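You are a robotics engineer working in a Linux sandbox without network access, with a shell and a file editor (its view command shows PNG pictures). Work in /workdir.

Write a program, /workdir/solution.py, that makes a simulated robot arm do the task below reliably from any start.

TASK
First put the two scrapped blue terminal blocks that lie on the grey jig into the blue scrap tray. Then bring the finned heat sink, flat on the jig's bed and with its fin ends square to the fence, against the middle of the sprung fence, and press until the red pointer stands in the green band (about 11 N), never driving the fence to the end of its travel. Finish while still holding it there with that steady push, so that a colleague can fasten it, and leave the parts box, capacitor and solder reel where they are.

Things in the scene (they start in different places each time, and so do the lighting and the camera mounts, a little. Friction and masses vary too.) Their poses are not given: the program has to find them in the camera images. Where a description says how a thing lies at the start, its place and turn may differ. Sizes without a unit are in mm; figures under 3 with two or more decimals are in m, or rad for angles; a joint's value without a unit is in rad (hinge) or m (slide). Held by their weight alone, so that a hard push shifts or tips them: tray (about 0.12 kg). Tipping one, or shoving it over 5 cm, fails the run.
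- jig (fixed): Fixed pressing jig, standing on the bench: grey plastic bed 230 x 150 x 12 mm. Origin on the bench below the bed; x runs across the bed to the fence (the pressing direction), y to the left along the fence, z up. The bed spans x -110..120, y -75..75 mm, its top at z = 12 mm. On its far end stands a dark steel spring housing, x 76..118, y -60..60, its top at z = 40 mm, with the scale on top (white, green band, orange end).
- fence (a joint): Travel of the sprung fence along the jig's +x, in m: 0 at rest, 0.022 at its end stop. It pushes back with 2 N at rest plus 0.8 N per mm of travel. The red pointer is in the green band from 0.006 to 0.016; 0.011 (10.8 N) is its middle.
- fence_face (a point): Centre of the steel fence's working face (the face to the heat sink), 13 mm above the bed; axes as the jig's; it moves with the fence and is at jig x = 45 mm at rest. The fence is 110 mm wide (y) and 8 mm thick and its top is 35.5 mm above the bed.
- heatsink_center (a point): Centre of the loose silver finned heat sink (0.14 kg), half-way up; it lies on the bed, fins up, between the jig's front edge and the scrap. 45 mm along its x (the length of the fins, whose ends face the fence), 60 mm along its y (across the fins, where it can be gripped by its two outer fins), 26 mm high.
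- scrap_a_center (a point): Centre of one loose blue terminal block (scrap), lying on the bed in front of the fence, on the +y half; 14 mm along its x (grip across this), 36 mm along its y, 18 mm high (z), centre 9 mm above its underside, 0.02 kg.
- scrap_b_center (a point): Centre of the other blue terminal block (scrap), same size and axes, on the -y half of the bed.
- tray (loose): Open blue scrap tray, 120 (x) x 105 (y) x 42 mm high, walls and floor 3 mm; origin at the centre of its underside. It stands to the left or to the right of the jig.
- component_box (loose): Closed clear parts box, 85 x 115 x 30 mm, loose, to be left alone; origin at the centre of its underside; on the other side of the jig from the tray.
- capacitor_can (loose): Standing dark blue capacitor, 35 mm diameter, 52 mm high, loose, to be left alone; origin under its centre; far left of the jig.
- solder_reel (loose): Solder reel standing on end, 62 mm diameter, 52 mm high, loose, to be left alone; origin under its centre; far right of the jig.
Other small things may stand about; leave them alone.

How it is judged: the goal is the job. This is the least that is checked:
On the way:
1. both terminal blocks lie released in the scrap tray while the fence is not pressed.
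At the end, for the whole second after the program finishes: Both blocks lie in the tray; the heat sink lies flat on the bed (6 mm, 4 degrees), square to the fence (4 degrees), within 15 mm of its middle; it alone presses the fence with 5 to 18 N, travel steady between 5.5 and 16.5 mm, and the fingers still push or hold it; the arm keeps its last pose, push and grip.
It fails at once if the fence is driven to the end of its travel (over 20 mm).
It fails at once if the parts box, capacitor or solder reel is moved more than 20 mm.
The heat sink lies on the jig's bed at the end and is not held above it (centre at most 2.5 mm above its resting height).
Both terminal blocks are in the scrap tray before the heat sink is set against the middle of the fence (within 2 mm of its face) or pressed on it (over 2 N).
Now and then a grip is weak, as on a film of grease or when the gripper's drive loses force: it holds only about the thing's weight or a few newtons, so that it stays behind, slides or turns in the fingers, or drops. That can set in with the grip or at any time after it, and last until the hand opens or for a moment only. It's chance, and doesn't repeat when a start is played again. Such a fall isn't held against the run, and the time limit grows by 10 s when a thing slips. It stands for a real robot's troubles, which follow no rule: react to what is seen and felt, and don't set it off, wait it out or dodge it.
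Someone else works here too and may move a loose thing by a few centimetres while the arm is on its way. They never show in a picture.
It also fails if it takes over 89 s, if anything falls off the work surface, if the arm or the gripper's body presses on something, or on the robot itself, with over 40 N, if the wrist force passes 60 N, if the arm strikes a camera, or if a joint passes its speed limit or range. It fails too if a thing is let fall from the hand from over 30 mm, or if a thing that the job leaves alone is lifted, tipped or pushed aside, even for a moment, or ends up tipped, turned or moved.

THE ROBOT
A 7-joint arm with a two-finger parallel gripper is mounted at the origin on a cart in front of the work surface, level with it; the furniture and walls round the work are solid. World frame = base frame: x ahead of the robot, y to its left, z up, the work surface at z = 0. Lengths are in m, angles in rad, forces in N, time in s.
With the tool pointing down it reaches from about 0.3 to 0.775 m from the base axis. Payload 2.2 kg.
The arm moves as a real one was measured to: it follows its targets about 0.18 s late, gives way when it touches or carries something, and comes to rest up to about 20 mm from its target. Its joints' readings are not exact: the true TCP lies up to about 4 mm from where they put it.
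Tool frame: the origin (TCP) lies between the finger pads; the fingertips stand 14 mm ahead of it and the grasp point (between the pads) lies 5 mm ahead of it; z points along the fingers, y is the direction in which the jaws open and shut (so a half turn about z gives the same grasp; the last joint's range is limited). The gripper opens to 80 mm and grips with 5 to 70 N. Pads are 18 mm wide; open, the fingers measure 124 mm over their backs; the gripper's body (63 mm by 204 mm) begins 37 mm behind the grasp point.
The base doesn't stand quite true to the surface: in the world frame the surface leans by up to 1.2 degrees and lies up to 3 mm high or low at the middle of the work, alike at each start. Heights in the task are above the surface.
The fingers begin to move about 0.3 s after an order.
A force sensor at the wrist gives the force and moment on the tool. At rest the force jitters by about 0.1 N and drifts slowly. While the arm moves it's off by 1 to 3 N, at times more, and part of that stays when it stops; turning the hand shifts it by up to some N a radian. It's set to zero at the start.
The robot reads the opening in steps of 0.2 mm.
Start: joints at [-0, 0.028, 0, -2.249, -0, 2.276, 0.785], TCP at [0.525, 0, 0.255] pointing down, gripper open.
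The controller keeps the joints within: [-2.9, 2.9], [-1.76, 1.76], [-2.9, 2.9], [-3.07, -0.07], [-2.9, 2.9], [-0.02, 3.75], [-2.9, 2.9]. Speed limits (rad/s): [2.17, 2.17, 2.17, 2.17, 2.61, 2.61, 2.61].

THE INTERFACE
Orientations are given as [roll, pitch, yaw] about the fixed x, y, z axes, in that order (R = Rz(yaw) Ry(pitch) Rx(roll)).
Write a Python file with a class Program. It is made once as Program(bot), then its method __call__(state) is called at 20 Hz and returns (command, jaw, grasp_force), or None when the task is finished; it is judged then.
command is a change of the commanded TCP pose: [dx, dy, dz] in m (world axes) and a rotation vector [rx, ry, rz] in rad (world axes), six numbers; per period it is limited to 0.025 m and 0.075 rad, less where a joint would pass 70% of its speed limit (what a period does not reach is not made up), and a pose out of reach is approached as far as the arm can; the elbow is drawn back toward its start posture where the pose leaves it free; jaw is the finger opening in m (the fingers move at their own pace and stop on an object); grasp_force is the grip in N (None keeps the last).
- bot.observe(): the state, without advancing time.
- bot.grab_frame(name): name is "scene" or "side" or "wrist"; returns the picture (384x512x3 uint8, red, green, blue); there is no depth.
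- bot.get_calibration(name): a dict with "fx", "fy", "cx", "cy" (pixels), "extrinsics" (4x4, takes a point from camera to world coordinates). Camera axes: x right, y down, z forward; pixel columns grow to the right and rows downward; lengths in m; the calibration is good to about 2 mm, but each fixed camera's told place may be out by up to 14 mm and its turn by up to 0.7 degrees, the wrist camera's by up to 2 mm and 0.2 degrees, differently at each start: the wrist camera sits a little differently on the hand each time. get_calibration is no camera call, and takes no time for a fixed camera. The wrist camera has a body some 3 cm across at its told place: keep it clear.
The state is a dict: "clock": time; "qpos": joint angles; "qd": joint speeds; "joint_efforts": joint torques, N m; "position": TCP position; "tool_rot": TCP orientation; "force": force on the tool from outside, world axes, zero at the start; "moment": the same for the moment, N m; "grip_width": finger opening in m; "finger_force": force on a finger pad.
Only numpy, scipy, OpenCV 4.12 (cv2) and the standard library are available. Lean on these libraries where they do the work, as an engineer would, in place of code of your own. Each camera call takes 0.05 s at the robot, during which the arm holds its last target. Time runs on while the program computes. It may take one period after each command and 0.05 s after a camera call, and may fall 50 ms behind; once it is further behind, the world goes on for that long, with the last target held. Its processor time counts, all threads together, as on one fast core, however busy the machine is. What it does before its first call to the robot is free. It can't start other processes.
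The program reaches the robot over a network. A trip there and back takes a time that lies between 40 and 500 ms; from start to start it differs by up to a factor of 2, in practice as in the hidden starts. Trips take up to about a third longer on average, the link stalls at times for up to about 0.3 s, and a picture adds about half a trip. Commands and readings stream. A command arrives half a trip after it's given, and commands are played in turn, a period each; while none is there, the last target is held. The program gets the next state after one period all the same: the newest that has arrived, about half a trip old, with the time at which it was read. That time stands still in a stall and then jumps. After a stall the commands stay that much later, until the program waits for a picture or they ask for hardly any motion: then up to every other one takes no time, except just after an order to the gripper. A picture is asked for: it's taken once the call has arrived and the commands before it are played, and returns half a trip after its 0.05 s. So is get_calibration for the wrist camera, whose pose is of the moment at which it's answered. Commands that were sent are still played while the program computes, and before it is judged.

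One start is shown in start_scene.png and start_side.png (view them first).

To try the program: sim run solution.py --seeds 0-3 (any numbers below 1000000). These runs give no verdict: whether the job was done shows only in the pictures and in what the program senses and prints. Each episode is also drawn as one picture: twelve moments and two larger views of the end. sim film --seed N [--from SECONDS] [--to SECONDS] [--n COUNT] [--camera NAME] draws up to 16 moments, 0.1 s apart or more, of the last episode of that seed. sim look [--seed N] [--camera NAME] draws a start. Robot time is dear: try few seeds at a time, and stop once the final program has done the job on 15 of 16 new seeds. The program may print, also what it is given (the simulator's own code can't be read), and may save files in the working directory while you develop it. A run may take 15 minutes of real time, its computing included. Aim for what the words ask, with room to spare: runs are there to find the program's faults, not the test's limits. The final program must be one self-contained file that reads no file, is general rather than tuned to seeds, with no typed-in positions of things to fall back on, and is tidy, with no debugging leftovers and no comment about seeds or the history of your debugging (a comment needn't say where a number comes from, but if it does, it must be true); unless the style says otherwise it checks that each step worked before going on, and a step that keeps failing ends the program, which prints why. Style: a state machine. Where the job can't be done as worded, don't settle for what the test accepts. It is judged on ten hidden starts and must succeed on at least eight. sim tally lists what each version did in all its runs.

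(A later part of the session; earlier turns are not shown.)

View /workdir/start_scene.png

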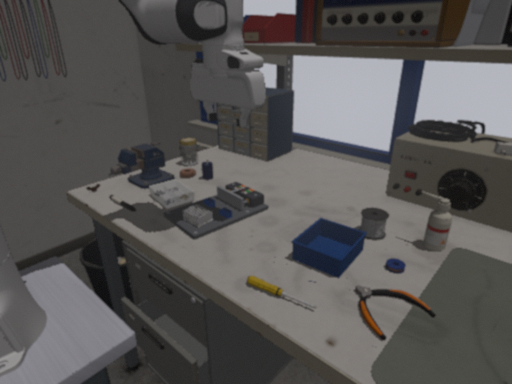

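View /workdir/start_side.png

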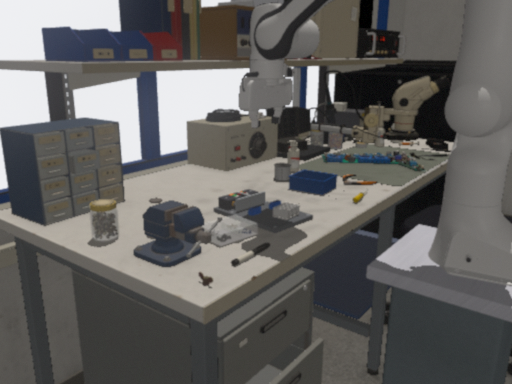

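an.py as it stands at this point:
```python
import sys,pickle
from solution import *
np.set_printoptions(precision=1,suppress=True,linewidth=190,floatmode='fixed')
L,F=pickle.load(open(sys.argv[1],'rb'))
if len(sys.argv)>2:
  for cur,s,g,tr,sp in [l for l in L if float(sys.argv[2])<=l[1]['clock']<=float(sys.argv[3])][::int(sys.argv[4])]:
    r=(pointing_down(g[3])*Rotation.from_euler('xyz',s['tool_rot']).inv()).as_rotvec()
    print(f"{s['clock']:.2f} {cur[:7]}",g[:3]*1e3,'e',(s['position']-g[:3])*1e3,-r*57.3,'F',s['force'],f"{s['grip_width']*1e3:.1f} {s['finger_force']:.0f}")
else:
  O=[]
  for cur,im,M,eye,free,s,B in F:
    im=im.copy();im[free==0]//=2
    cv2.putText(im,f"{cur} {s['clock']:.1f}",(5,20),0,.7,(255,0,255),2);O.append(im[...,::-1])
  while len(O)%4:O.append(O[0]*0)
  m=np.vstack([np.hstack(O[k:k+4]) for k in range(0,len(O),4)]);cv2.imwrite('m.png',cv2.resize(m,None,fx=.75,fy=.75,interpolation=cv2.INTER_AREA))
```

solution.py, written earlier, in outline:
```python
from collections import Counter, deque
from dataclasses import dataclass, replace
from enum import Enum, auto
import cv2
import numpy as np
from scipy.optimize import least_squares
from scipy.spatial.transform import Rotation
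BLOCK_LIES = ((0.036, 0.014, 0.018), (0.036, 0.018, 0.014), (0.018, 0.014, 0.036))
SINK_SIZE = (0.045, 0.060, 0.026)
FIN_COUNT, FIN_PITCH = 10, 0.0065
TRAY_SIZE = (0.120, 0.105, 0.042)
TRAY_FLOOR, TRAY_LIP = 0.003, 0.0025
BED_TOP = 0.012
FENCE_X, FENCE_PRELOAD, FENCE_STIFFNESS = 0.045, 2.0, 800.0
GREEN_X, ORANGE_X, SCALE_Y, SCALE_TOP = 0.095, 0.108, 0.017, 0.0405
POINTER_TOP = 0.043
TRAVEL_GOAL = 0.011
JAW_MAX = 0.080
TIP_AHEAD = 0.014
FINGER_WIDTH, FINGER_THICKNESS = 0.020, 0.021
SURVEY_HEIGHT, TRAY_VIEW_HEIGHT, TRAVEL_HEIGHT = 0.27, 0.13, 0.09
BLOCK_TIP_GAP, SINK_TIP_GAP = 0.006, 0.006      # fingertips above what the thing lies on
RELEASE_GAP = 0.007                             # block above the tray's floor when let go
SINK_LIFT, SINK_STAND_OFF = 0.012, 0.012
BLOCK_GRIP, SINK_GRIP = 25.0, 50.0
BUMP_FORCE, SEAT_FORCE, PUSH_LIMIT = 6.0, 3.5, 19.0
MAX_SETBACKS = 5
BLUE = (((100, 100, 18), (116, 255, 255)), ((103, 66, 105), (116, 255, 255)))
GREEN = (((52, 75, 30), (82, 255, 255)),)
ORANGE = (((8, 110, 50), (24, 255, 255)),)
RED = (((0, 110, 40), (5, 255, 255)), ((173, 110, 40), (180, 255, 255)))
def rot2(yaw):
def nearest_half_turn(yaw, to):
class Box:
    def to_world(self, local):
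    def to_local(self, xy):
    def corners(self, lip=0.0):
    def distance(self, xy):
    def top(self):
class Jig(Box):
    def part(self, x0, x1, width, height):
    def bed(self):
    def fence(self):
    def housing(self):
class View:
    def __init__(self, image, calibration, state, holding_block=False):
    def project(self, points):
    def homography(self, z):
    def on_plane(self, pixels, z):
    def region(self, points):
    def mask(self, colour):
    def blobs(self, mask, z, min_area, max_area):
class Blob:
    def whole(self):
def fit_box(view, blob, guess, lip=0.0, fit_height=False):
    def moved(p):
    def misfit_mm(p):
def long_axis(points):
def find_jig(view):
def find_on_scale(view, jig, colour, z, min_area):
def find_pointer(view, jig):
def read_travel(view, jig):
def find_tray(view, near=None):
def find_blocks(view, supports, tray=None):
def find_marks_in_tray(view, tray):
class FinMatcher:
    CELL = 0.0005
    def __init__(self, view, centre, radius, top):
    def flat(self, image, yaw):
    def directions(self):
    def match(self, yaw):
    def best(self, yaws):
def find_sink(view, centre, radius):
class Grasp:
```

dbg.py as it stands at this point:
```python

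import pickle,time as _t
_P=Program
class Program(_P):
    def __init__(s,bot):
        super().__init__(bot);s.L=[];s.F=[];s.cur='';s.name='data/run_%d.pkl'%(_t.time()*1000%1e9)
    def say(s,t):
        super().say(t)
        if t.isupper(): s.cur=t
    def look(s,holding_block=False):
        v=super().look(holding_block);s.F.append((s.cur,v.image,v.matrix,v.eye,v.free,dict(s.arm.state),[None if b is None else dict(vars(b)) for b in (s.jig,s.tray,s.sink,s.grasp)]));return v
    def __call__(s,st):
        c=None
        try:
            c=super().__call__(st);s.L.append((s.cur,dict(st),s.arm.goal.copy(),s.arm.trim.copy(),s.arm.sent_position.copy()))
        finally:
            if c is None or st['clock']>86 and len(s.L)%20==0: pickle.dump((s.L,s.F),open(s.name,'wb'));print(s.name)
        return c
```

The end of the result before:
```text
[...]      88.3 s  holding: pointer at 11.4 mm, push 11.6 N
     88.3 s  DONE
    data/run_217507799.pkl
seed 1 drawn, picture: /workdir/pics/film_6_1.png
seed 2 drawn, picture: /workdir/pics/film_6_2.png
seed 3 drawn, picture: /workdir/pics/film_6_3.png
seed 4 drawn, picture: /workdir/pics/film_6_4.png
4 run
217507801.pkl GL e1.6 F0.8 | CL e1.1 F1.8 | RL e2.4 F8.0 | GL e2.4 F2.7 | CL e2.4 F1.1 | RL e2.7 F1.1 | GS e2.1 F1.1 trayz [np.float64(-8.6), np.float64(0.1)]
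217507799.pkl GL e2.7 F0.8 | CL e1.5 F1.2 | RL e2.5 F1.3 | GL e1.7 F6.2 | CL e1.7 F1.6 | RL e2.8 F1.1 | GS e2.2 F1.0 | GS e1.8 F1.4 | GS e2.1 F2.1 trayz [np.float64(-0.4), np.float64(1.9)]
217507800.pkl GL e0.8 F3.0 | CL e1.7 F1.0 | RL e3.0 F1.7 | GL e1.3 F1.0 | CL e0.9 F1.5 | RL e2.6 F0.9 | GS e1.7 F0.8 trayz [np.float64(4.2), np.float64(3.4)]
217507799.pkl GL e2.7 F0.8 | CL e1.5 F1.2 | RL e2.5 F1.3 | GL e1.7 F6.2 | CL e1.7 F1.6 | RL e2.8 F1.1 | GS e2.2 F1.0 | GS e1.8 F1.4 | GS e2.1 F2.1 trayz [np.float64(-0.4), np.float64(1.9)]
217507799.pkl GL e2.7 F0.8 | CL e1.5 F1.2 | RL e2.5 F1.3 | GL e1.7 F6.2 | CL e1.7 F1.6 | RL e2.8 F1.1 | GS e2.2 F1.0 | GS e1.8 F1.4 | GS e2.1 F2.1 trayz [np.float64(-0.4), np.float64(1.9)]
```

```bash
cd /workdir; sed -i 's/_t.time()\*1000%1e9/_t.time()*1e6%1e10/' dbg.py; python3 an.py data/run_217507801.pkl; mv m.png m2.png; python3 an.py data/run_217507799.pkl; python3 an.py data/run_217507799.pkl 21 25 4; python3 an.py data/run_217507799.pkl 45 52 4;python3 an.py data/run_217507799.pkl 64 71 3
```

View /workdir/m.png

View /workdir/m2.png

```text
21.00 GRASP_B [593.7 -58.9  70.0] e [-1.2 -0.4  1.1] [-0.3 -0.1 -0.4] F [ 2.9 -0.7  0.0] 24.1 0
21.20 GRASP_B [593.7 -58.9  70.0] e [-0.9  0.8 -2.2] [-0.2  0.0 -0.1] F [ 3.1 -0.9  0.2] 24.1 0
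21.41 GRASP_B [593.7 -58.9  70.0] e [ 0.2  0.3 -1.5] [ 0.1 -0.1  0.5] F [ 3.3 -0.9  0.1] 24.1 0
21.61 GRASP_B [593.7 -58.9  70.0] e [ 0.6 -0.4 -1.1] [ 0.3 -0.1  0.4] F [ 3.1 -0.8  0.2] 24.1 0
21.81 GRASP_B [593.7 -58.9  70.0] e [ 0.2 -1.3 -0.9] [0.3 0.1 0.1] F [ 3.2 -0.9  0.4] 24.1 0
22.01 GRASP_B [593.7 -58.9  70.0] e [ 0.5 -0.9  1.1] [0.0 0.1 0.1] F [ 3.7 -0.4  0.3] 24.1 0
22.21 GRASP_B [593.7 -58.9  70.0] e [ 1.3 -0.5  2.8] [-0.2 -0.0  0.2] F [ 3.6 -0.8  0.0] 24.1 0
22.39 GRASP_B [593.7 -58.9  69.8] e [ 1.0 -0.4  2.8] [-0.2  0.0  0.1] F [ 3.9 -0.7  0.2] 24.1 0
22.61 GRASP_B [593.7 -58.9  65.4] e [-0.4  0.1  5.7] [-0.1  0.0 -0.1] F [ 3.7 -0.9 -0.1] 24.1 0
22.80 GRASP_B [593.7 -58.9  57.1] e [-0.9  0.1 11.6] [-0.0 -0.1 -0.3] F [ 3.1 -0.8  0.5] 24.1 0
23.01 GRASP_B [593.7 -58.9  47.3] e [-1.5 -0.1 14.7] [-0.2 -0.1 -0.2] F [ 3.4 -0.7  0.2] 24.1 0
23.21 GRASP_B [593.7 -58.9  38.4] e [-1.7 -0.0 14.2] [-0.2 -0.0 -0.2] F [ 3.3 -0.6  0.5] 24.1 0
23.41 GRASP_B [593.7 -58.9  32.8] e [-1.5  0.0  9.8] [-0.2 -0.0 -0.3] F [ 3.5 -1.0  0.1] 24.1 0
23.61 GRASP_B [593.7 -58.9  32.0] e [-1.0  0.1  2.4] [-0.1  0.0 -0.3] F [ 3.2 -1.0 -0.5] 24.1 0
23.81 GRASP_B [593.7 -58.9  32.0] e [-0.2  0.0  0.7] [-0.1 -0.1 -0.3] F [ 0.6 -1.0  2.4] 24.1 2
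24.01 GRASP_B [593.7 -58.9  32.0] e [-0.3 -0.2  0.7] [-0.1 -0.1  0.1] F [ 0.2 -1.0  2.5] 24.1 2
24.21 GRASP_B [593.7 -58.9  32.0] e [-0.3 -0.5  0.7] [-0.1 -0.1  0.6] F [ 1.3 -1.5  2.3] 23.6 1
24.41 GRASP_B [593.7 -58.9  32.0] e [ 0.2 -0.5  0.9] [ 0.1 -0.1  0.5] F [ 3.2 -1.0 -0.0] 13.8 25
24.60 CARRY_B [593.7 -58.9  36.3] e [ 0.2 -0.3 -3.4] [0.3 0.0 0.1] F [ 3.2 -0.9  0.2] 13.8 25
24.81 CARRY_B [593.7 -58.9  51.5] e [  0.1   0.2 -18.2] [ 0.3  0.2 -0.0] F [ 3.4 -1.0 -0.3] 13.8 25
25.00 CARRY_B [593.7 -58.9  70.5] e [  0.5   0.8 -30.2] [ 0.3  0.3 -0.1] F [ 2.8 -1.3 -0.4] 13.8 25
45.02 PLACE_S [ 583.0 -100.3   44.3] e [-0.7 -1.2 -0.7] [-0.1  0.1 -0.0] F [-0.4  1.0 -0.6] 58.6 10
45.22 PLACE_S [ 583.0 -100.3   42.2] e [-0.7  0.1  1.3] [-0.0 -0.0  0.1] F [-0.5  0.6  0.1] 58.6 10
45.41 PLACE_S [ 583.0 -100.3   39.3] e [-0.3  0.4  3.6] [-0.0 -0.1  0.1] F [-0.5  0.3  1.0] 58.6 10
45.61 PLACE_S [ 583.0 -100.3   36.0] e [0.0 0.4 5.4] [-0.0 -0.2  0.1] F [-0.5  0.4  1.2] 58.6 10
45.82 PLACE_S [ 583.0 -100.3   32.4] e [0.1 0.3 5.8] [ 0.0 -0.2  0.1] F [-0.3  0.4  1.5] 58.6 10
46.01 PLACE_S [ 583.0 -100.3   28.9] e [0.1 0.3 5.8] [ 0.1 -0.2  0.0] F [-0.4  0.5  0.9] 58.6 10
46.20 PRESS [ 583.4 -100.0   31.7] e [-0.0  0.0  0.0] [ 0.1 -0.2  0.0] F [-1.6  0.4  4.2] 58.6 11
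46.42 PRESS [ 584.1 -100.2   31.7] e [-0.3  0.1  0.2] [ 0.1 -0.2  0.0] F [-0.9  0.6  2.4] 58.6 10
46.62 PRESS [ 585.5 -100.6   31.7] e [-2.3  0.7  0.4] [ 0.2  0.0 -0.2] F [-0.3  0.7 -0.4] 58.6 10
46.82 PRESS [ 587.5 -101.2   31.7] e [-3.6  1.3  0.3] [ 0.2  0.2 -0.3] F [-0.7  1.3  1.1] 58.6 10
47.02 PRESS [ 589.9 -102.0   31.7] e [-4.3  1.8  0.3] [ 0.2  0.2 -0.2] F [-0.5  0.9  1.4] 58.6 10
47.22 PRESS [ 592.5 -102.8   31.7] e [-4.7  2.2  0.2] [ 0.1  0.2 -0.0] F [-1.0  0.6  1.6] 58.6 10
47.42 PRESS [ 594.4 -103.4   31.7] e [-4.0  2.1  0.1] [-0.0  0.1  0.2] F [-1.0  1.2  1.7] 58.6 10
47.61 PRESS [ 596.9 -104.2   31.7] e [-3.8  1.8  0.1] [-0.1 -0.0  0.2] F [-1.0  1.2  1.1] 58.6 10
47.82 PRESS [ 599.1 -104.9   31.7] e [-1.6  1.0  0.1] [-0.2 -0.4  0.2] F [-0.7  1.3  0.5] 58.6 10
48.01 PRESS [ 600.9 -105.4   31.7] e [2.3 0.0 0.2] [-0.3 -0.8  0.2] F [-0.8  1.4  0.2] 58.6 10
48.22 PRESS [ 601.9 -105.7   31.7] e [ 5.6 -1.0  0.2] [-0.3 -1.0  0.1] F [-4.2  2.0  0.7] 58.6 10
48.41 PRESS [ 602.2 -105.8   31.7] e [ 6.7 -1.4  0.2] [-0.2 -0.9  0.0] F [-5.2  2.5  1.0] 58.6 10
48.60 PRESS [ 602.2 -105.8   31.7] e [ 7.6 -1.7  0.2] [-0.2 -0.8  0.0] F [-5.7  2.6  1.5] 58.6 10
48.82 PRESS [ 602.2 -105.8   31.7] e [ 7.6 -1.7  0.2] [-0.1 -0.7 -0.0] F [-4.9  2.5  1.5] 58.6 10
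49.01 PRESS [ 602.2 -105.8   31.7] e [ 7.6 -1.7  0.2] [-0.1 -0.7 -0.0] F [-4.5  2.2  1.8] 58.6 10
49.20 PRESS [ 602.2 -105.8   31.7] e [ 7.1 -1.6  0.3] [-0.1 -0.7 -0.0] F [-3.9  2.2  0.5] 58.6 10
49.42 PRESS [ 602.2 -105.8   31.7] e [ 6.1 -1.4  0.3] [-0.1 -0.6 -0.0] F [-3.2  2.0  1.0] 58.6 10
49.62 PRESS [ 602.2 -105.8   31.7] e [ 5.3 -1.2  0.2] [-0.0 -0.5 -0.0] F [-2.2  1.8  0.5] 58.6 10
49.82 PRESS [ 602.2 -105.8   31.7] e [ 4.7 -1.1  0.2] [-0.0 -0.5 -0.0] F [-2.1  1.7  0.8] 58.6 10
50.01 PRESS [ 602.2 -105.8   31.7] e [ 4.1 -1.0  0.2] [-0.0 -0.5 -0.0] F [-1.7  1.5  0.9] 58.6 10
50.20 PRESS [ 602.2 -105.8   31.7] e [ 3.7 -1.0  0.2] [-0.0 -0.4 -0.0] F [-1.4  1.3  1.1] 58.6 10
50.42 PRESS [ 602.2 -105.8   31.7] e [ 3.3 -0.9  0.2] [-0.0 -0.4 -0.0] F [-0.7  1.1  0.6] 58.6 10
51.00 LET_GO_ [ 600.8 -105.4   31.7] e [ 4.6 -1.3  0.1] [-0.0 -0.4 -0.0] F [0.0 1.2 0.8] 58.6 10
51.20 LET_GO_ [ 596.1 -104.1   31.7] e [ 8.9 -2.6  0.0] [-0.0 -0.4 -0.0] F [1.1 1.0 1.3] 58.6 10
51.40 LET_GO_ [ 591.1 -102.6   31.7] e [ 8.3 -3.0 -0.2] [ 0.0 -0.1 -0.3] F [1.4 1.3 4.0] 58.6 11
51.60 LET_GO_ [ 588.7 -101.9   31.7] e [-1.5 -0.4 -0.2] [ 0.2  0.8 -0.3] F [1.4 0.9 5.2] 58.6 10
51.80 LET_GO_ [ 588.7 -101.9   31.7] e [-10.1   1.9  -0.1] [ 0.3  1.3 -0.3] F [0.9 0.6 4.9] 58.6 10
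52.00 LET_GO_ [ 588.7 -101.9   31.7] e [-11.9   2.4  -0.2] [ 0.2  1.2 -0.1] F [0.8 1.2 5.3] 58.6 10
64.06 PRESS [ 583.9 -100.3   33.6] e [ 0.2  0.0 -0.1] [-0.2 -0.1  0.2] F [-0.8  0.7  2.3] 58.3 50
64.21 PRESS [ 584.9 -100.5   33.6] e [-1.3  0.4  0.0] [-0.1 -0.0  0.2] F [ 0.0  0.6 -0.2] 58.3 50
64.35 PRESS [ 586.3 -100.9   33.6] e [-2.6  0.7  0.1] [-0.1  0.1  0.2] F [ 0.1  0.5 -1.1] 58.3 50
64.49 PRESS [ 587.9 -101.3   33.6] e [-3.7  1.1  0.1] [-0.1  0.1  0.2] F [ 0.0  0.5 -0.6] 58.3 50
64.66 PRESS [ 589.7 -101.8   33.6] e [-4.3  1.3  0.1] [-0.1  0.1  0.2] F [-0.3  1.0 -0.7] 58.3 50
64.81 PRESS [ 591.7 -102.3   33.6] e [-4.7  1.6  0.0] [-0.1  0.1  0.2] F [-0.1  0.9 -0.4] 58.3 50
64.96 PRESS [ 593.6 -102.8   33.6] e [-4.9  1.7 -0.0] [-0.1  0.1  0.2] F [-0.1  0.9 -0.6] 58.3 50
65.11 PRESS [ 595.6 -103.3   33.6] e [-4.9  1.6 -0.0] [-0.1  0.0  0.2] F [-0.5  1.0 -0.4] 58.3 50
65.26 PRESS [ 597.5 -103.8   33.6] e [-4.1  1.3 -0.1] [-0.1 -0.1  0.1] F [-0.3  1.1 -0.5] 58.3 50
65.41 PRESS [ 599.2 -104.3   33.6] e [-3.8  1.2 -0.0] [-0.1 -0.0  0.1] F [-4.0  2.5  0.1] 58.3 50
65.55 PRESS [ 600.6 -104.6   33.6] e [-3.3  1.1 -0.0] [-0.1 -0.1  0.1] F [-4.8  2.7 -0.2] 58.3 50
65.71 PRESS [ 601.7 -104.9   33.6] e [-2.2  0.8  0.0] [-0.1 -0.1  0.1] F [-6.9  3.1  0.4] 58.3 50
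65.86 PRESS [ 602.5 -105.1   33.6] e [-1.1  0.5  0.0] [-0.1 -0.1  0.1] F [-8.3  3.5  0.5] 58.3 50
66.01 PRESS [ 602.7 -105.2   33.6] e [0.1 0.2 0.0] [-0.1 -0.1  0.0] F [-9.3  4.0  0.8] 58.3 50
66.16 PRESS [ 602.7 -105.2   33.6] e [ 1.0 -0.1  0.0] [-0.1 -0.1  0.0] F [-9.9  3.9  1.0] 58.3 50
66.56 PRESS [ 603.0 -105.3   33.6] e [ 1.1 -0.1  0.0] [-0.1 -0.1  0.0] F [-9.9  4.2  1.4] 58.3 50
66.69 PRESS [ 604.0 -105.6   33.6] e [0.1 0.2 0.0] [-0.1 -0.1  0.0] F [-9.8  4.2  1.3] 58.3 50
66.86 PRESS [ 605.0 -105.8   33.6] e [-0.7  0.4  0.1] [-0.1 -0.1  0.0] F [-10.5   4.2   1.1] 58.3 50
66.99 PRESS [ 605.2 -105.9   33.6] e [-0.1  0.3  0.1] [-0.1 -0.1  0.0] F [-11.1   4.3   1.1] 58.3 50
67.16 PRESS [ 605.2 -105.9   33.6] e [ 1.0 -0.1  0.1] [-0.1 -0.1 -0.0] F [-11.9   4.5   1.2] 58.3 50
67.55 PRESS [ 605.3 -105.9   33.6] e [ 1.1 -0.1  0.1] [-0.1 -0.1 -0.0] F [-11.7   4.4   1.2] 58.3 50
67.68 PRESS [ 605.3 -106.0   33.6] e [ 1.1 -0.1  0.1] [-0.1 -0.1 -0.0] F [-11.6   4.6   1.2] 58.3 50
67.86 PRESS [ 605.3 -106.0   33.6] e [ 1.1 -0.1  0.1] [-0.0 -0.1 -0.0] F [-11.7   4.6   1.2] 58.3 50
68.28 PRESS [ 605.4 -106.0   33.6] e [ 1.0 -0.1  0.1] [-0.0 -0.1 -0.0] F [-11.7   4.6   1.3] 58.3 50
68.42 PRESS [ 605.4 -106.0   33.6] e [ 1.0 -0.1  0.1] [-0.0 -0.1 -0.0] F [-11.8   4.5   1.5] 58.3 50
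68.81 PRESS [ 605.4 -106.0   33.6] e [ 1.1 -0.1  0.1] [-0.0 -0.1 -0.0] F [-11.9   4.6   1.5] 58.3 50
68.97 PRESS [ 605.3 -106.0   33.6] e [ 1.0 -0.1  0.1] [-0.0 -0.1 -0.0] F [-11.6   4.6   1.5] 58.3 50
69.12 PRESS [ 605.3 -106.0   33.6] e [ 1.0 -0.1  0.1] [-0.0 -0.1 -0.0] F [-11.2   4.6   1.7] 58.3 50
69.53 PRESS [ 605.3 -105.9   33.6] e [ 1.1 -0.1  0.1] [-0.0 -0.1 -0.0] F [-11.1   4.6   1.7] 58.3 50
69.67 PRESS [ 605.3 -105.9   33.6] e [ 1.1 -0.1  0.1] [-0.0 -0.1 -0.0] F [-11.0   4.6   1.8] 58.3 50
69.83 LET_GO_ [ 605.2 -105.9   33.6] e [ 1.2 -0.1  0.0] [-0.0 -0.1 -0.0] F [-11.1   4.5   1.8] 58.3 50
70.22 LET_GO_ [ 603.1 -105.3   33.6] e [ 3.3 -0.7  0.1] [-0.0 -0.1 -0.0] F [-10.8   4.5   1.5] 58.3 50
70.36 LET_GO_ [ 599.4 -104.2   33.6] e [ 6.3 -1.6  0.1] [-0.0 -0.1 -0.0] F [-9.7  4.2  0.7] 58.3 50
70.42 LET_GO_ [ 595.2 -103.0   33.6] e [ 9.8 -2.6  0.0] [-0.0 -0.1 -0.0] F [-8.9  4.0  1.2] 58.3 50
70.67 LET_GO_ [ 591.5 -102.0   33.6] e [ 7.6 -2.2  0.0] [ 0.0 -0.1  0.0] F [-5.3  2.9  0.4] 58.3 50
70.83 LET_GO_ [ 589.4 -101.4   33.6] e [ 8.2 -2.5 -0.1] [ 0.0 -0.1  0.0] F [-3.4  2.5  1.4] 58.3 50
70.97 LET_GO_ [ 589.3 -101.3   33.6] e [ 4.2 -1.9 -0.1] [ 0.0  0.0 -0.1] F [0.8 0.9 0.8] 58.3 50
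```

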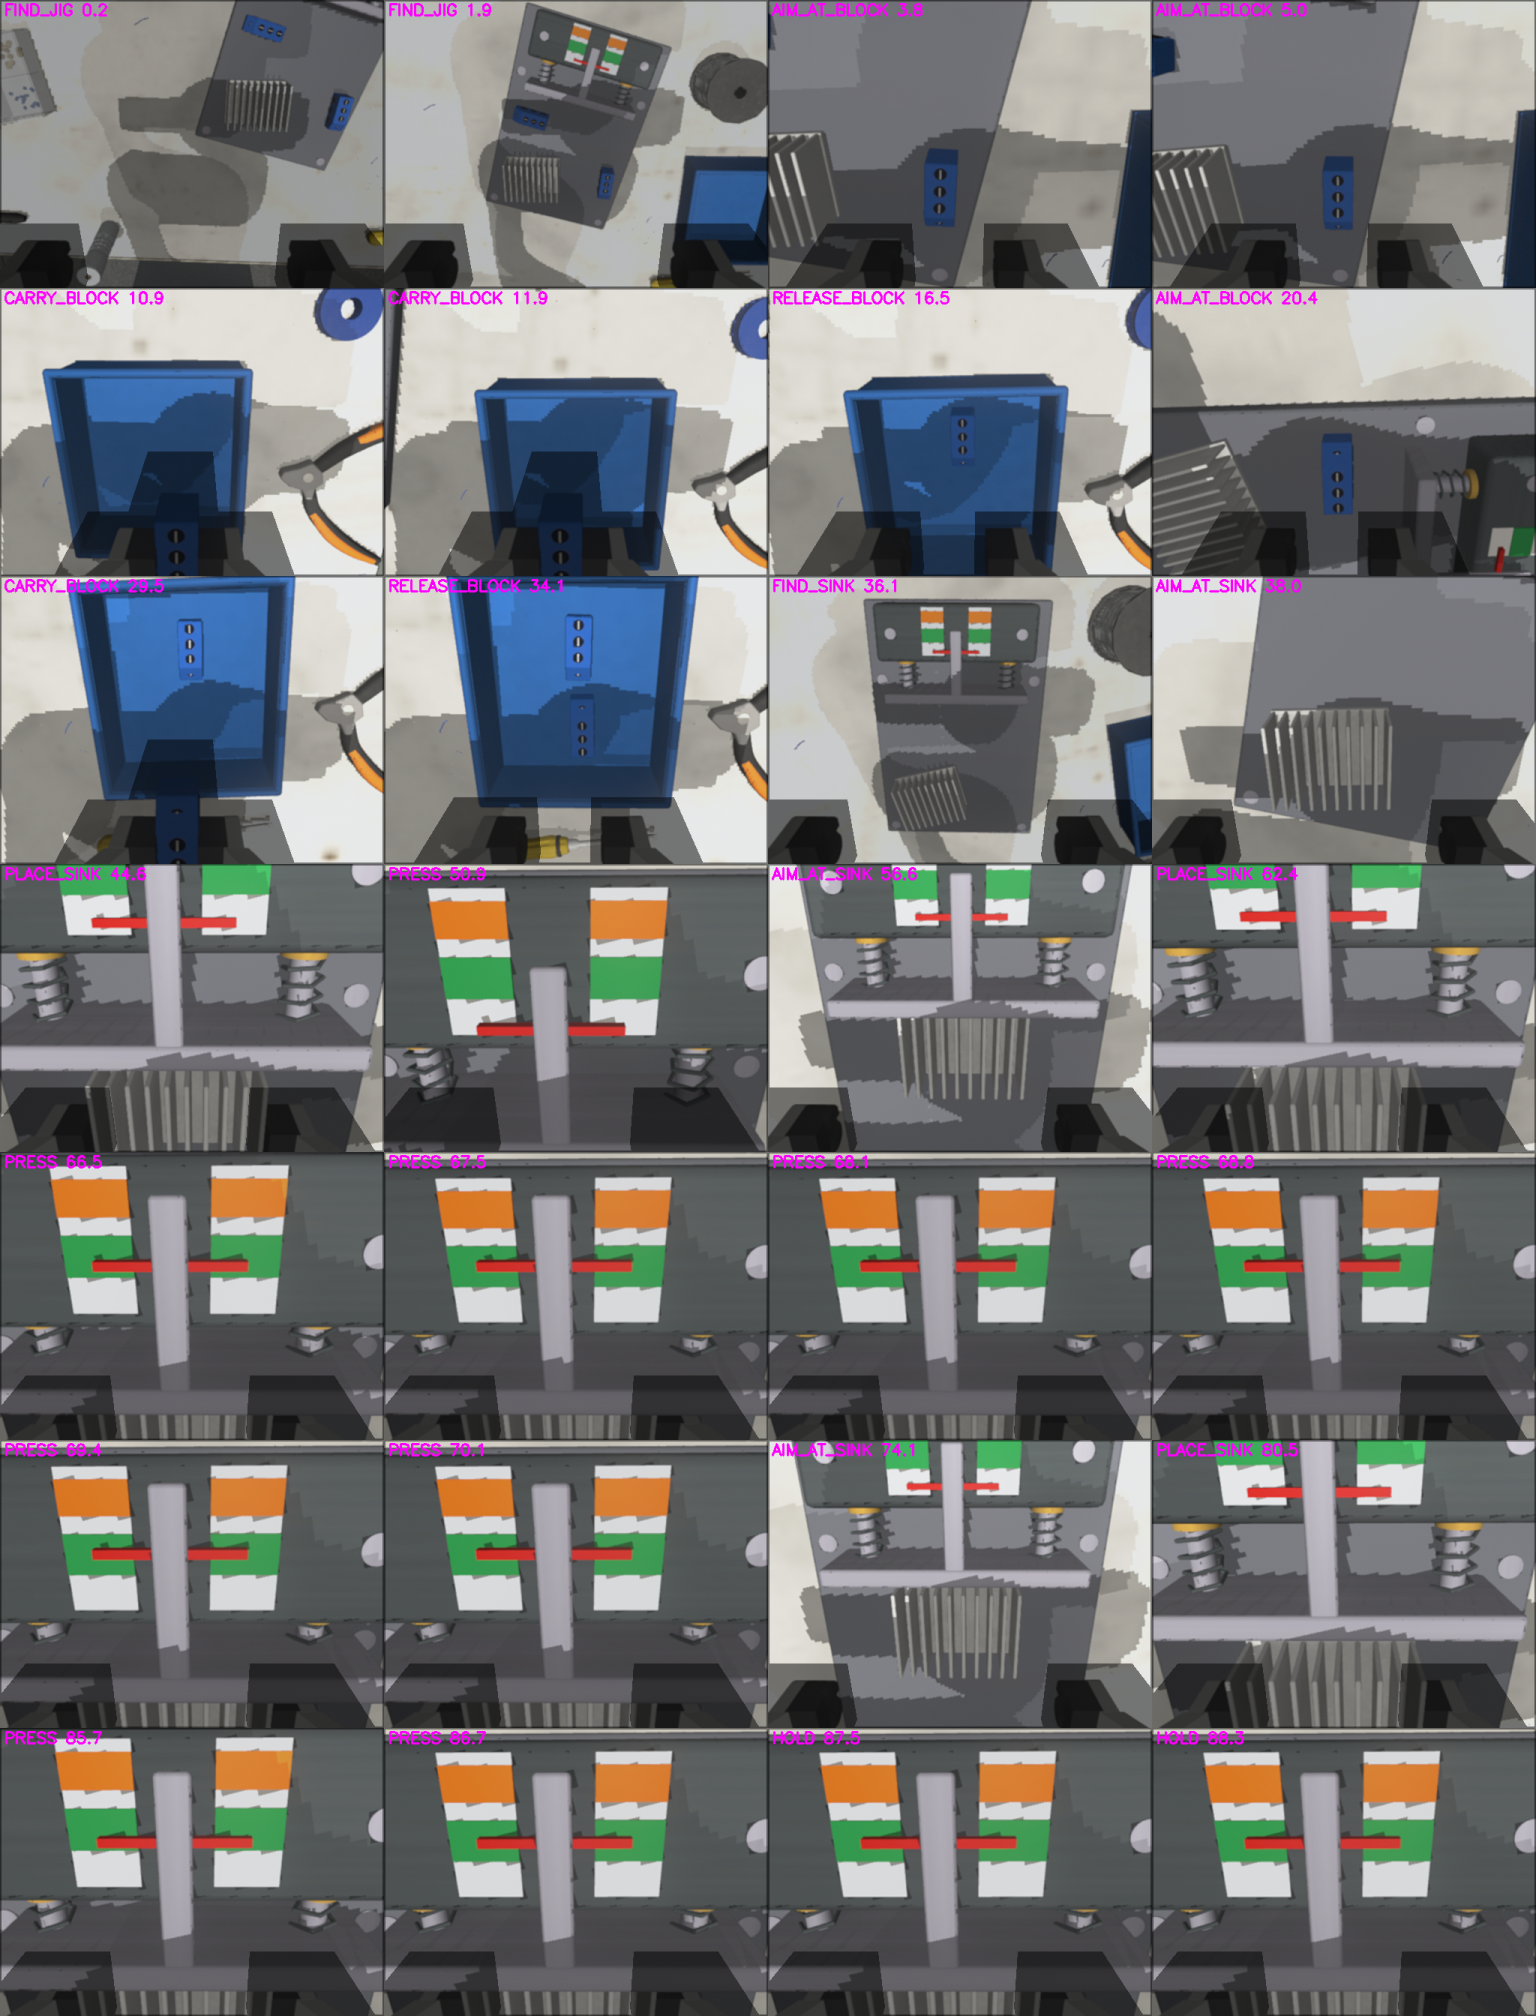

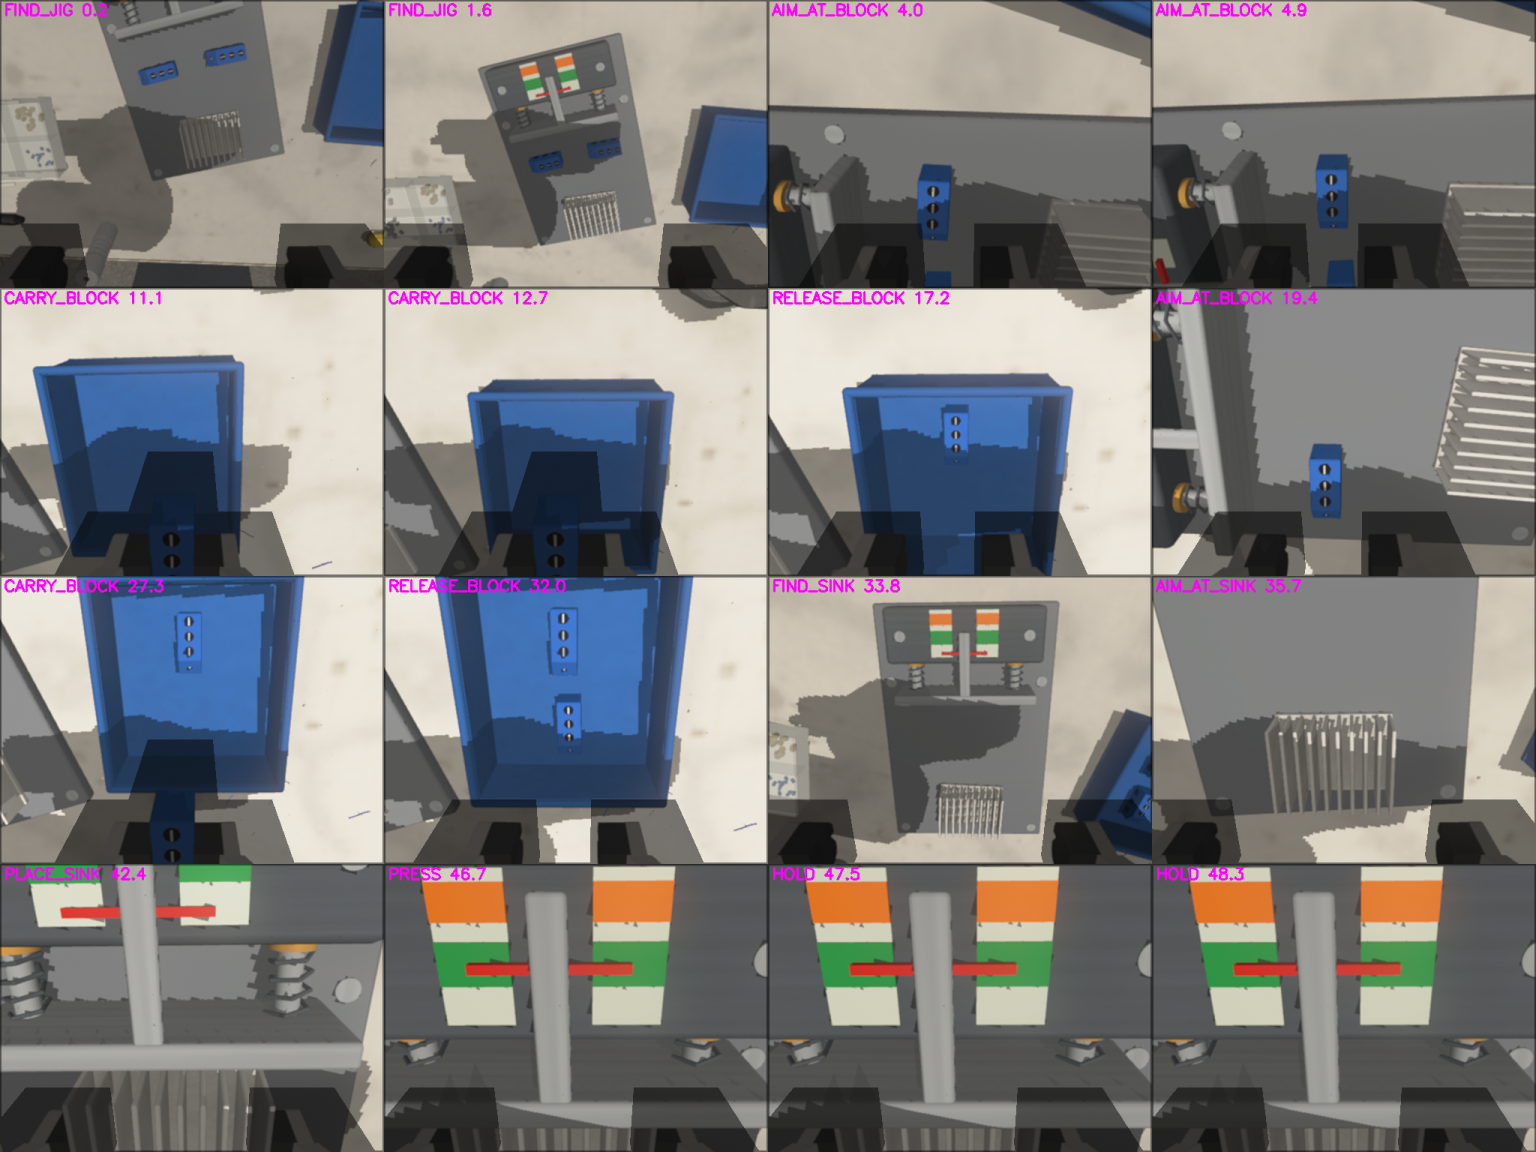

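```bash
cd /workdir; python3 an.py data/run_217507799.pkl 41.2 45 3; python3 an.py data/run_217507799.pkl 52 64 6; python3 an.py data/run_217507801.pkl 14 16 3; python3 - <<'E'
import pickle
from solution import *
np.set_printoptions(precision=1,suppress=True)
for fn in('799','800','801'):
  L,F=pickle.load(open(f'data/run_217507{fn}.pkl','rb'))
  for f in F:
    v=View.__new__(View);v.image,v.matrix,v.eye,v.free=f[1:5];v.hsv=cv2.cvtColor(v.image,cv2.COLOR_RGB2HSV)
    j=Jig(**F[3][6][0])
    if f[0] in('FIND_JIG','AIM_AT_BLOCK'): print(fn,f[0],[np.r_[j.to_local(b.xy)*1e3,nearest_half_turn(b.yaw-j.yaw,0)*57.3] for b in find_blocks(v,[j.bed])])
    if f[0]=='CARRY_BLOCK': print('   grasp',j.to_local(f[6][3]['xy'])*1e3,f[6][3]['opening'],find_tray(v,Box(**f[6][1])).z)
    if f[0]=='PLACE_SINK': print('   ptr',find_pointer(v,j)*1e3,find_pointer(v,Jig(**f[6][0]))*1e3)
    if f[0] in('PRESS',): j=Jig(**f[6][0]);print('   press',read_travel(v,j)*1e3,j.to_local(f[5]['position'][:2])*1e3-[22.5,0])
E
```

```text
41.23 GRASP_S [521.5 -57.6  32.0] e [-0.0 -1.0  1.1] [-0.1 -0.0 -0.3] F [ 0.1  0.0 -0.1] 79.9 0
41.37 GRASP_S [521.5 -57.6  32.0] e [ 0.2 -1.0  1.2] [-0.1 -0.0 -0.4] F [ 0.3  0.1 -0.1] 79.9 0
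41.53 GRASP_S [521.5 -57.6  32.0] e [ 0.3 -1.0  1.3] [-0.1 -0.0 -0.3] F [ 0.2  0.0 -0.1] 76.0 0
41.68 GRASP_S [521.5 -57.6  32.0] e [ 0.3 -1.0  1.3] [-0.1 -0.0 -0.1] F [ 0.0  0.1 -0.0] 61.7 0
41.82 GRASP_S [521.5 -57.6  32.0] e [ 0.3 -1.0  1.3] [-0.1 -0.0  0.1] F [0.1 0.1 0.1] 58.3 50
41.98 PLACE_S [521.5 -57.6  34.9] e [ 0.3 -1.0 -1.6] [-0.0 -0.0  0.2] F [-0.1 -0.2  0.7] 58.6 11
42.11 PLACE_S [521.5 -57.6  40.6] e [ 0.3 -1.0 -7.3] [-0.0 -0.1  0.2] F [ 0.0 -0.1  0.7] 58.6 10
42.28 PLACE_S [521.5 -57.6  44.9] e [  0.0  -1.0 -11.3] [0.0 0.0 0.1] F [ 0.4 -0.2 -0.9] 58.6 10
42.42 PLACE_S [521.5 -57.6  45.3] e [-0.7 -1.0 -8.9] [0.0 0.3 0.1] F [ 0.2  0.2 -1.3] 58.6 10
42.58 PLACE_S [522.7 -58.5  45.3] e [-1.9 -0.3 -3.0] [0.0 0.3 0.4] F [ 0.2 -0.1 -0.8] 58.6 10
42.73 PLACE_S [528.4 -62.9  45.3] e [-7.5  4.1  1.7] [0.0 0.2 1.7] F [ 0.7 -0.1 -0.7] 58.6 10
42.88 PLACE_S [537.4 -69.8  45.3] e [-16.5  11.6   2.5] [0.1 0.1 3.8] F [ 0.3 -0.2  0.1] 58.6 10
43.03 PLACE_S [548.4 -78.2  45.3] e [-25.2  19.6   2.4] [0.3 0.0 6.0] F [-0.5  0.8  0.4] 58.6 10
43.17 PLACE_S [559.8 -87.0  45.3] e [-31.7  24.9   2.4] [0.3 0.0 7.6] F [-0.7  0.9  0.1] 58.6 10
43.33 PLACE_S [570.3 -95.0  45.3] e [-32.8  25.3   2.3] [0.3 0.0 7.7] F [-0.7  0.6  0.2] 58.6 10
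43.48 PLACE_S [ 578.3 -101.2   45.3] e [-29.3  22.4   2.1] [0.2 0.0 6.9] F [-0.1  0.8  0.4] 58.6 10
43.63 PLACE_S [ 582.6 -104.4   45.3] e [-22.2  17.2   2.0] [0.1 0.0 5.1] F [-1.0  1.4  1.1] 58.6 10
43.78 PLACE_S [ 582.9 -104.7   45.3] e [-12.3  10.1   1.5] [0.1 0.0 2.7] F [1.2 1.1 0.4] 58.6 10
43.93 PLACE_S [ 582.9 -104.7   45.3] e [-4.6  5.0  0.5] [-0.0  0.0  1.0] F [0.0 1.0 0.6] 58.6 10
44.08 PLACE_S [ 582.9 -104.7   45.3] e [-0.6  2.8 -0.8] [-0.1 -0.0  0.2] F [-0.0  1.4  0.6] 58.6 10
44.23 PLACE_S [ 582.9 -104.2   45.3] e [ 0.3  2.2 -1.8] [-0.1 -0.0  0.1] F [-0.5  0.9  0.4] 58.6 10
44.72 PLACE_S [ 583.0 -100.7   45.3] e [ 0.2 -1.7 -1.9] [-0.1  0.0  0.1] F [-0.1  1.5  0.5] 58.6 10
44.86 PLACE_S [ 583.0 -100.3   45.1] e [ 0.2 -2.2 -1.7] [-0.1  0.0  0.1] F [ 0.2  1.0 -0.3] 58.6 10
52.00 LET_GO_ [ 588.7 -101.9   31.7] e [-11.9   2.4  -0.2] [ 0.2  1.2 -0.1] F [0.8 1.2 5.3] 58.6 10
52.30 LET_GO_ [ 588.7 -101.9   31.7] e [-11.7   2.4  -0.2] [0.1 1.1 0.1] F [-0.5  1.2  5.0] 58.6 10
52.60 LET_GO_ [ 588.7 -101.9   31.7] e [-9.8  2.0 -0.3] [-0.0  0.7  0.1] F [-1.0  0.8  5.7] 58.6 10
52.90 LET_GO_ [ 588.7 -101.9   31.7] e [-7.0  1.2 -0.3] [-0.0  0.4  0.1] F [-0.8  1.1  5.8] 58.6 10
53.19 LET_GO_ [ 588.7 -101.9   31.7] e [-4.3  0.5 -0.2] [-0.0  0.2  0.1] F [-1.1  0.7  5.8] 58.6 10
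53.50 LET_GO_ [ 588.7 -101.9   31.7] e [-2.1 -0.1 -0.2] [-0.0  0.0  0.0] F [-0.9  0.6  6.0] 58.6 10
53.80 LET_GO_ [ 588.7 -101.9   31.7] e [-1.2 -0.3 -0.2] [0.0 0.1 0.0] F [-0.3  1.3  4.8] 58.8 3
54.09 LET_GO_ [ 588.7 -101.9   32.4] e [-0.6  5.2 -4.1] [0.4 0.5 0.4] F [-2.0  2.7  4.8] 79.2 2
54.39 LET_GO_ [ 588.7 -101.9   57.9] e [ -0.6   4.8 -29.4] [0.4 0.4 0.3] F [-0.0  0.8  0.1] 79.9 0
54.69 LET_GO_ [ 588.7 -101.9   87.2] e [ -0.2  -0.3 -42.8] [ 0.2  0.4 -0.1] F [-0.3  2.0 -0.4] 79.9 0
54.99 AIM_AT_ [ 588.6 -101.1   90.0] e [  1.3  -1.6 -10.1] [ 0.2  0.1 -0.3] F [-0.1  1.1  0.7] 79.9 0
55.30 AIM_AT_ [588.1 -96.8  90.0] e [-1.5 -5.2 -4.1] [ 0.2 -0.0 -0.4] F [ 0.1  0.9 -0.2] 79.9 0
55.60 AIM_AT_ [588.1 -96.8  90.0] e [-2.7 -0.8 -6.2] [ 0.2 -0.1 -0.3] F [-0.1  1.0 -0.0] 79.9 0
55.90 AIM_AT_ [588.1 -96.8  90.0] e [-2.7 -0.6 -6.0] [ 0.2  0.0 -0.2] F [-0.2  0.6 -0.1] 79.9 0
56.20 AIM_AT_ [588.1 -96.8  90.0] e [-0.2 -1.0 -3.4] [ 0.1  0.0 -0.1] F [ 0.1  0.7 -0.2] 79.9 0
56.91 GRASP_S [ 589.0 -100.6   76.9] e [-0.3  2.9 10.5] [0.1 0.0 0.2] F [-0.1  0.8 -0.1] 79.9 0
57.21 GRASP_S [ 589.6 -103.6   67.0] e [-0.5  4.0  8.5] [-0.0 -0.2  0.3] F [-0.5  0.7  0.3] 79.9 0
57.51 GRASP_S [ 589.6 -103.6   67.0] e [ 0.1  0.3 -5.0] [ 0.0  0.0 -0.0] F [-0.0  1.0 -0.3] 79.9 0
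57.81 GRASP_S [ 589.6 -103.6   67.0] e [ 1.4  0.0 -4.8] [-0.0 -0.1 -0.1] F [0.0 1.0 0.0] 79.9 0
58.10 GRASP_S [ 589.6 -103.6   67.0] e [ 1.4  0.1 -1.3] [ 0.0  0.0 -0.1] F [-0.2  0.6 -0.1] 79.9 0
58.39 GRASP_S [ 589.6 -103.6   67.0] e [-0.2  0.4  2.4] [ 0.0  0.1 -0.1] F [-0.2  0.5 -0.3] 79.9 0
58.71 GRASP_S [ 589.6 -103.6   62.0] e [-1.6  0.6  7.0] [ 0.1  0.2 -0.1] F [0.1 1.1 0.0] 79.9 0
59.01 GRASP_S [ 589.6 -103.6   48.3] e [-0.7  0.4 16.1] [-0.0 -0.1 -0.1] F [-0.3  0.7  0.2] 79.9 0
59.31 GRASP_S [ 589.6 -103.6   35.3] e [-0.4  0.3 15.4] [-0.0 -0.1 -0.1] F [-0.2  0.8  0.2] 79.9 0
59.61 GRASP_S [ 589.6 -103.6   32.0] e [-0.3  0.2  4.3] [-0.1 -0.1 -0.0] F [0.2 1.1 0.1] 79.9 0
59.91 GRASP_S [ 589.6 -103.6   32.0] e [ 0.2  0.0 -2.2] [-0.1  0.0 -0.0] F [ 0.0  0.6 -0.1] 79.9 0
60.20 GRASP_S [ 589.6 -103.6   32.0] e [ 1.0 -0.1 -1.8] [-0.1 -0.1 -0.0] F [-0.2  1.0  0.0] 79.9 0
60.51 GRASP_S [ 589.6 -103.6   32.0] e [ 1.7 -0.2  0.2] [-0.1 -0.2 -0.0] F [-0.6  1.0  0.2] 67.6 0
60.81 PLACE_S [ 589.6 -103.6   33.2] e [0.3 0.1 0.5] [-0.0  0.2 -0.0] F [ 0.1  1.0 -1.2] 58.3 50
61.11 PLACE_S [ 589.6 -103.6   43.1] e [-1.3  0.3 -9.3] [ 0.0  0.3 -0.0] F [-0.1  0.6 -1.9] 58.3 50
61.41 PLACE_S [ 589.6 -103.6   45.6] e [-1.3  0.4 -6.2] [ 0.0  0.3 -0.0] F [-0.3  0.6 -2.1] 58.3 50
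61.70 PLACE_S [ 583.0 -100.3   45.6] e [ 6.3 -3.0  0.9] [-0.0  0.0 -0.4] F [ 0.5  0.6 -1.1] 58.3 50
62.01 PLACE_S [ 583.0 -100.3   45.6] e [-0.2 -2.0 -2.0] [-0.1 -0.0 -0.0] F [-0.6  1.2 -1.6] 58.3 50
62.56 PLACE_S [583.5 -99.6  45.6] e [-1.0 -2.0 -1.2] [-0.1 -0.1  0.1] F [-0.2  0.9 -1.4] 58.3 50
62.86 PLACE_S [583.5 -99.6  44.1] e [-0.8 -1.1  0.6] [-0.1  0.1  0.2] F [-0.4  0.9 -1.0] 58.3 50
63.16 PLACE_S [583.5 -99.6  40.4] e [-0.1 -0.4  2.6] [-0.1  0.1  0.2] F [-0.0  0.8 -1.2] 58.3 50
63.46 PLACE_S [583.5 -99.6  35.4] e [-0.1 -0.5  4.4] [-0.1  0.0  0.2] F [-0.1  0.7 -1.3] 58.3 50
63.75 PLACE_S [583.5 -99.6  30.1] e [-0.2 -0.5  5.4] [-0.1 -0.0  0.2] F [ 0.4  0.6 -1.6] 58.3 50
14.02 RELEASE [ 575.5 -179.6   48.9] e [-0.1 -1.0 24.0] [-0.3 -0.0  0.2] F [-0.0 -0.3 -0.1] 13.8 25
14.19 RELEASE [ 575.5 -179.6   39.2] e [-0.3 -0.8 21.4] [-0.3  0.0  0.2] F [ 0.7 -0.3  0.8] 13.8 25
14.34 RELEASE [ 575.5 -179.6   30.9] e [-0.4 -0.6 19.0] [-0.3  0.0  0.2] F [-0.6 -0.1  0.3] 13.8 25
14.49 RELEASE [ 575.5 -179.6   24.8] e [-0.4 -0.6 15.1] [-0.2  0.1  0.2] F [-0.4  0.5 -0.4] 13.8 25
14.64 RELEASE [ 575.5 -179.6   21.7] e [-0.4 -0.4  9.8] [-0.2  0.1  0.2] F [-0.1  0.4  0.2] 13.8 25
14.79 RELEASE [ 575.5 -179.6   21.4] e [-0.1 -0.3  3.6] [-0.1  0.1  0.1] F [ 0.1 -0.2 -0.2] 13.8 25
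14.94 RELEASE [ 575.5 -179.9   22.5] e [ 0.8 -0.2  0.3] [-0.1 -0.1  0.0] F [-0.3  0.1  0.1] 13.8 25
15.09 RELEASE [ 575.5 -179.9   22.5] e [ 1.1 -0.2  0.1] [-0.1 -0.1 -0.1] F [-0.3 -0.2  0.9] 13.8 25
15.22 RELEASE [ 575.5 -179.9   22.5] e [ 0.8 -0.1  0.8] [-0.0  0.1 -0.1] F [-0.4  0.0 -0.4] 13.8 25
15.39 RELEASE [ 575.5 -179.9   22.5] e [ 0.9 -0.2  2.1] [-0.0  0.1 -0.1] F [-0.1 -0.0 -0.0] 20.7 0
15.53 RELEASE [ 575.5 -179.9   25.2] e [ 1.0 -0.2 -0.2] [-0.0  0.1 -0.1] F [-0.2  0.0 -0.2] 27.5 0
15.68 RELEASE [ 575.5 -179.9   37.5] e [  1.0  -0.2 -12.5] [-0.0  0.1 -0.1] F [-0.1  0.0 -0.2] 27.9 0
15.84 RELEASE [ 575.5 -179.9   56.0] e [  0.2   0.0 -30.3] [ 0.0  0.1 -0.0] F [-0.5 -0.1 -0.9] 27.9 0
15.99 RELEASE [ 575.5 -179.9   76.5] e [  0.5  -0.1 -43.6] [ 0.2  0.1 -0.0] F [-0.5 -0.4 -0.8] 27.9 0
799 FIND_JIG [array([-45.1, -62.3,  11. ]), array([ 8.8, 41.1, 89.3])]
799 FIND_JIG [array([ 9.8, 43.7, 89.1]), array([-45.1, -57.5,  13. ])]
799 AIM_AT_BLOCK [array([-43.1, -51.5,   9.9])]
799 AIM_AT_BLOCK [array([-43.9, -51.8,   9.9])]
   grasp [-43.9 -51.8] 0.034 -0.0009404393528447074
   grasp [-43.9 -51.8] 0.034 -0.000382196726708987
799 AIM_AT_BLOCK [array([ 7.8, 48.4, 89.2])]
   grasp [ 7.8 48.4] 0.024 0.0019350886708378338
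   ptr [82.7  6.1] [82.9  4.3]
   press -0.8893956205155013 [11.3  0. ]
   ptr [83.1  6.8] [84.3  0.8]
   press 9.699042842125804 [9.3 0.2]
   press 12.050013391246269 [11.8  0.2]
   press 12.01814005009548 [11.8  0.2]
   press 12.04170660231299 [11.8  0.2]
   press 12.043238784475053 [11.8  0.2]
   press 12.043401961117334 [11.7  0.2]
   ptr [82.7  6.8] [83.7 -0. ]
   press 8.775218785320824 [8.6 0.7]
   press 11.440111466929235 [11.7  0.4]
800 FIND_JIG [array([  6.8,  20.8, -88.4])]
800 FIND_JIG [array([  7.7,  25. , -88.1]), array([ -5.9, -45. ,  24.5])]
800 AIM_AT_BLOCK [array([  9.8,  28.9, -86.5]), array([ -3.2, -41.1,  25.5])]
   grasp [ 7.8 28.8] 0.027 0.004221854851449941
800 AIM_AT_BLOCK [array([ -2. , -40.8,  25.7])]
800 AIM_AT_BLOCK [array([ -2.1, -40.9,  26.3])]
   grasp [ -2.1 -40.9] 0.034 0.0034260523521882184
   ptr [85.4  6.1] [84.6  3.7]
   press 9.116557795866843 [9.1 0.1]
   press 12.221995445108547 [12.1  0.1]
   press 12.26538362570756 [12.1  0.2]
   press 12.298275349849092 [12.1  0.2]
   press 12.279693461959381 [11.8  0.2]
   press 11.26297289541324 [10.9  0.2]
801 FIND_JIG [array([  5.7, -36.4,  87.7]), array([  3.9,  30.2, -87.7])]
801 FIND_JIG [array([  3.6,  32.5, -87.9]), array([  4.8, -33.8, -88.7])]
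801 AIM_AT_BLOCK [array([ 10.7, -29.9,  87.8])]
801 AIM_AT_BLOCK [array([ 11.5, -27.7,  88.6]), array([  9.3,  41.3, -89. ])]
   grasp [  9.5 -27.7] 0.024 0.0004016415589814641
   grasp [  9.5 -27.7] 0.024 -0.008554506220020554
801 AIM_AT_BLOCK [array([  6.7,  35.3, -88.4])]
   grasp [ 4.7 35.3] 0.03 6.890454958763659e-05
   ptr [84.1  6.5] [85.1  6.7]
   press 10.754457996890219 [ 7.8 -0.7]
```

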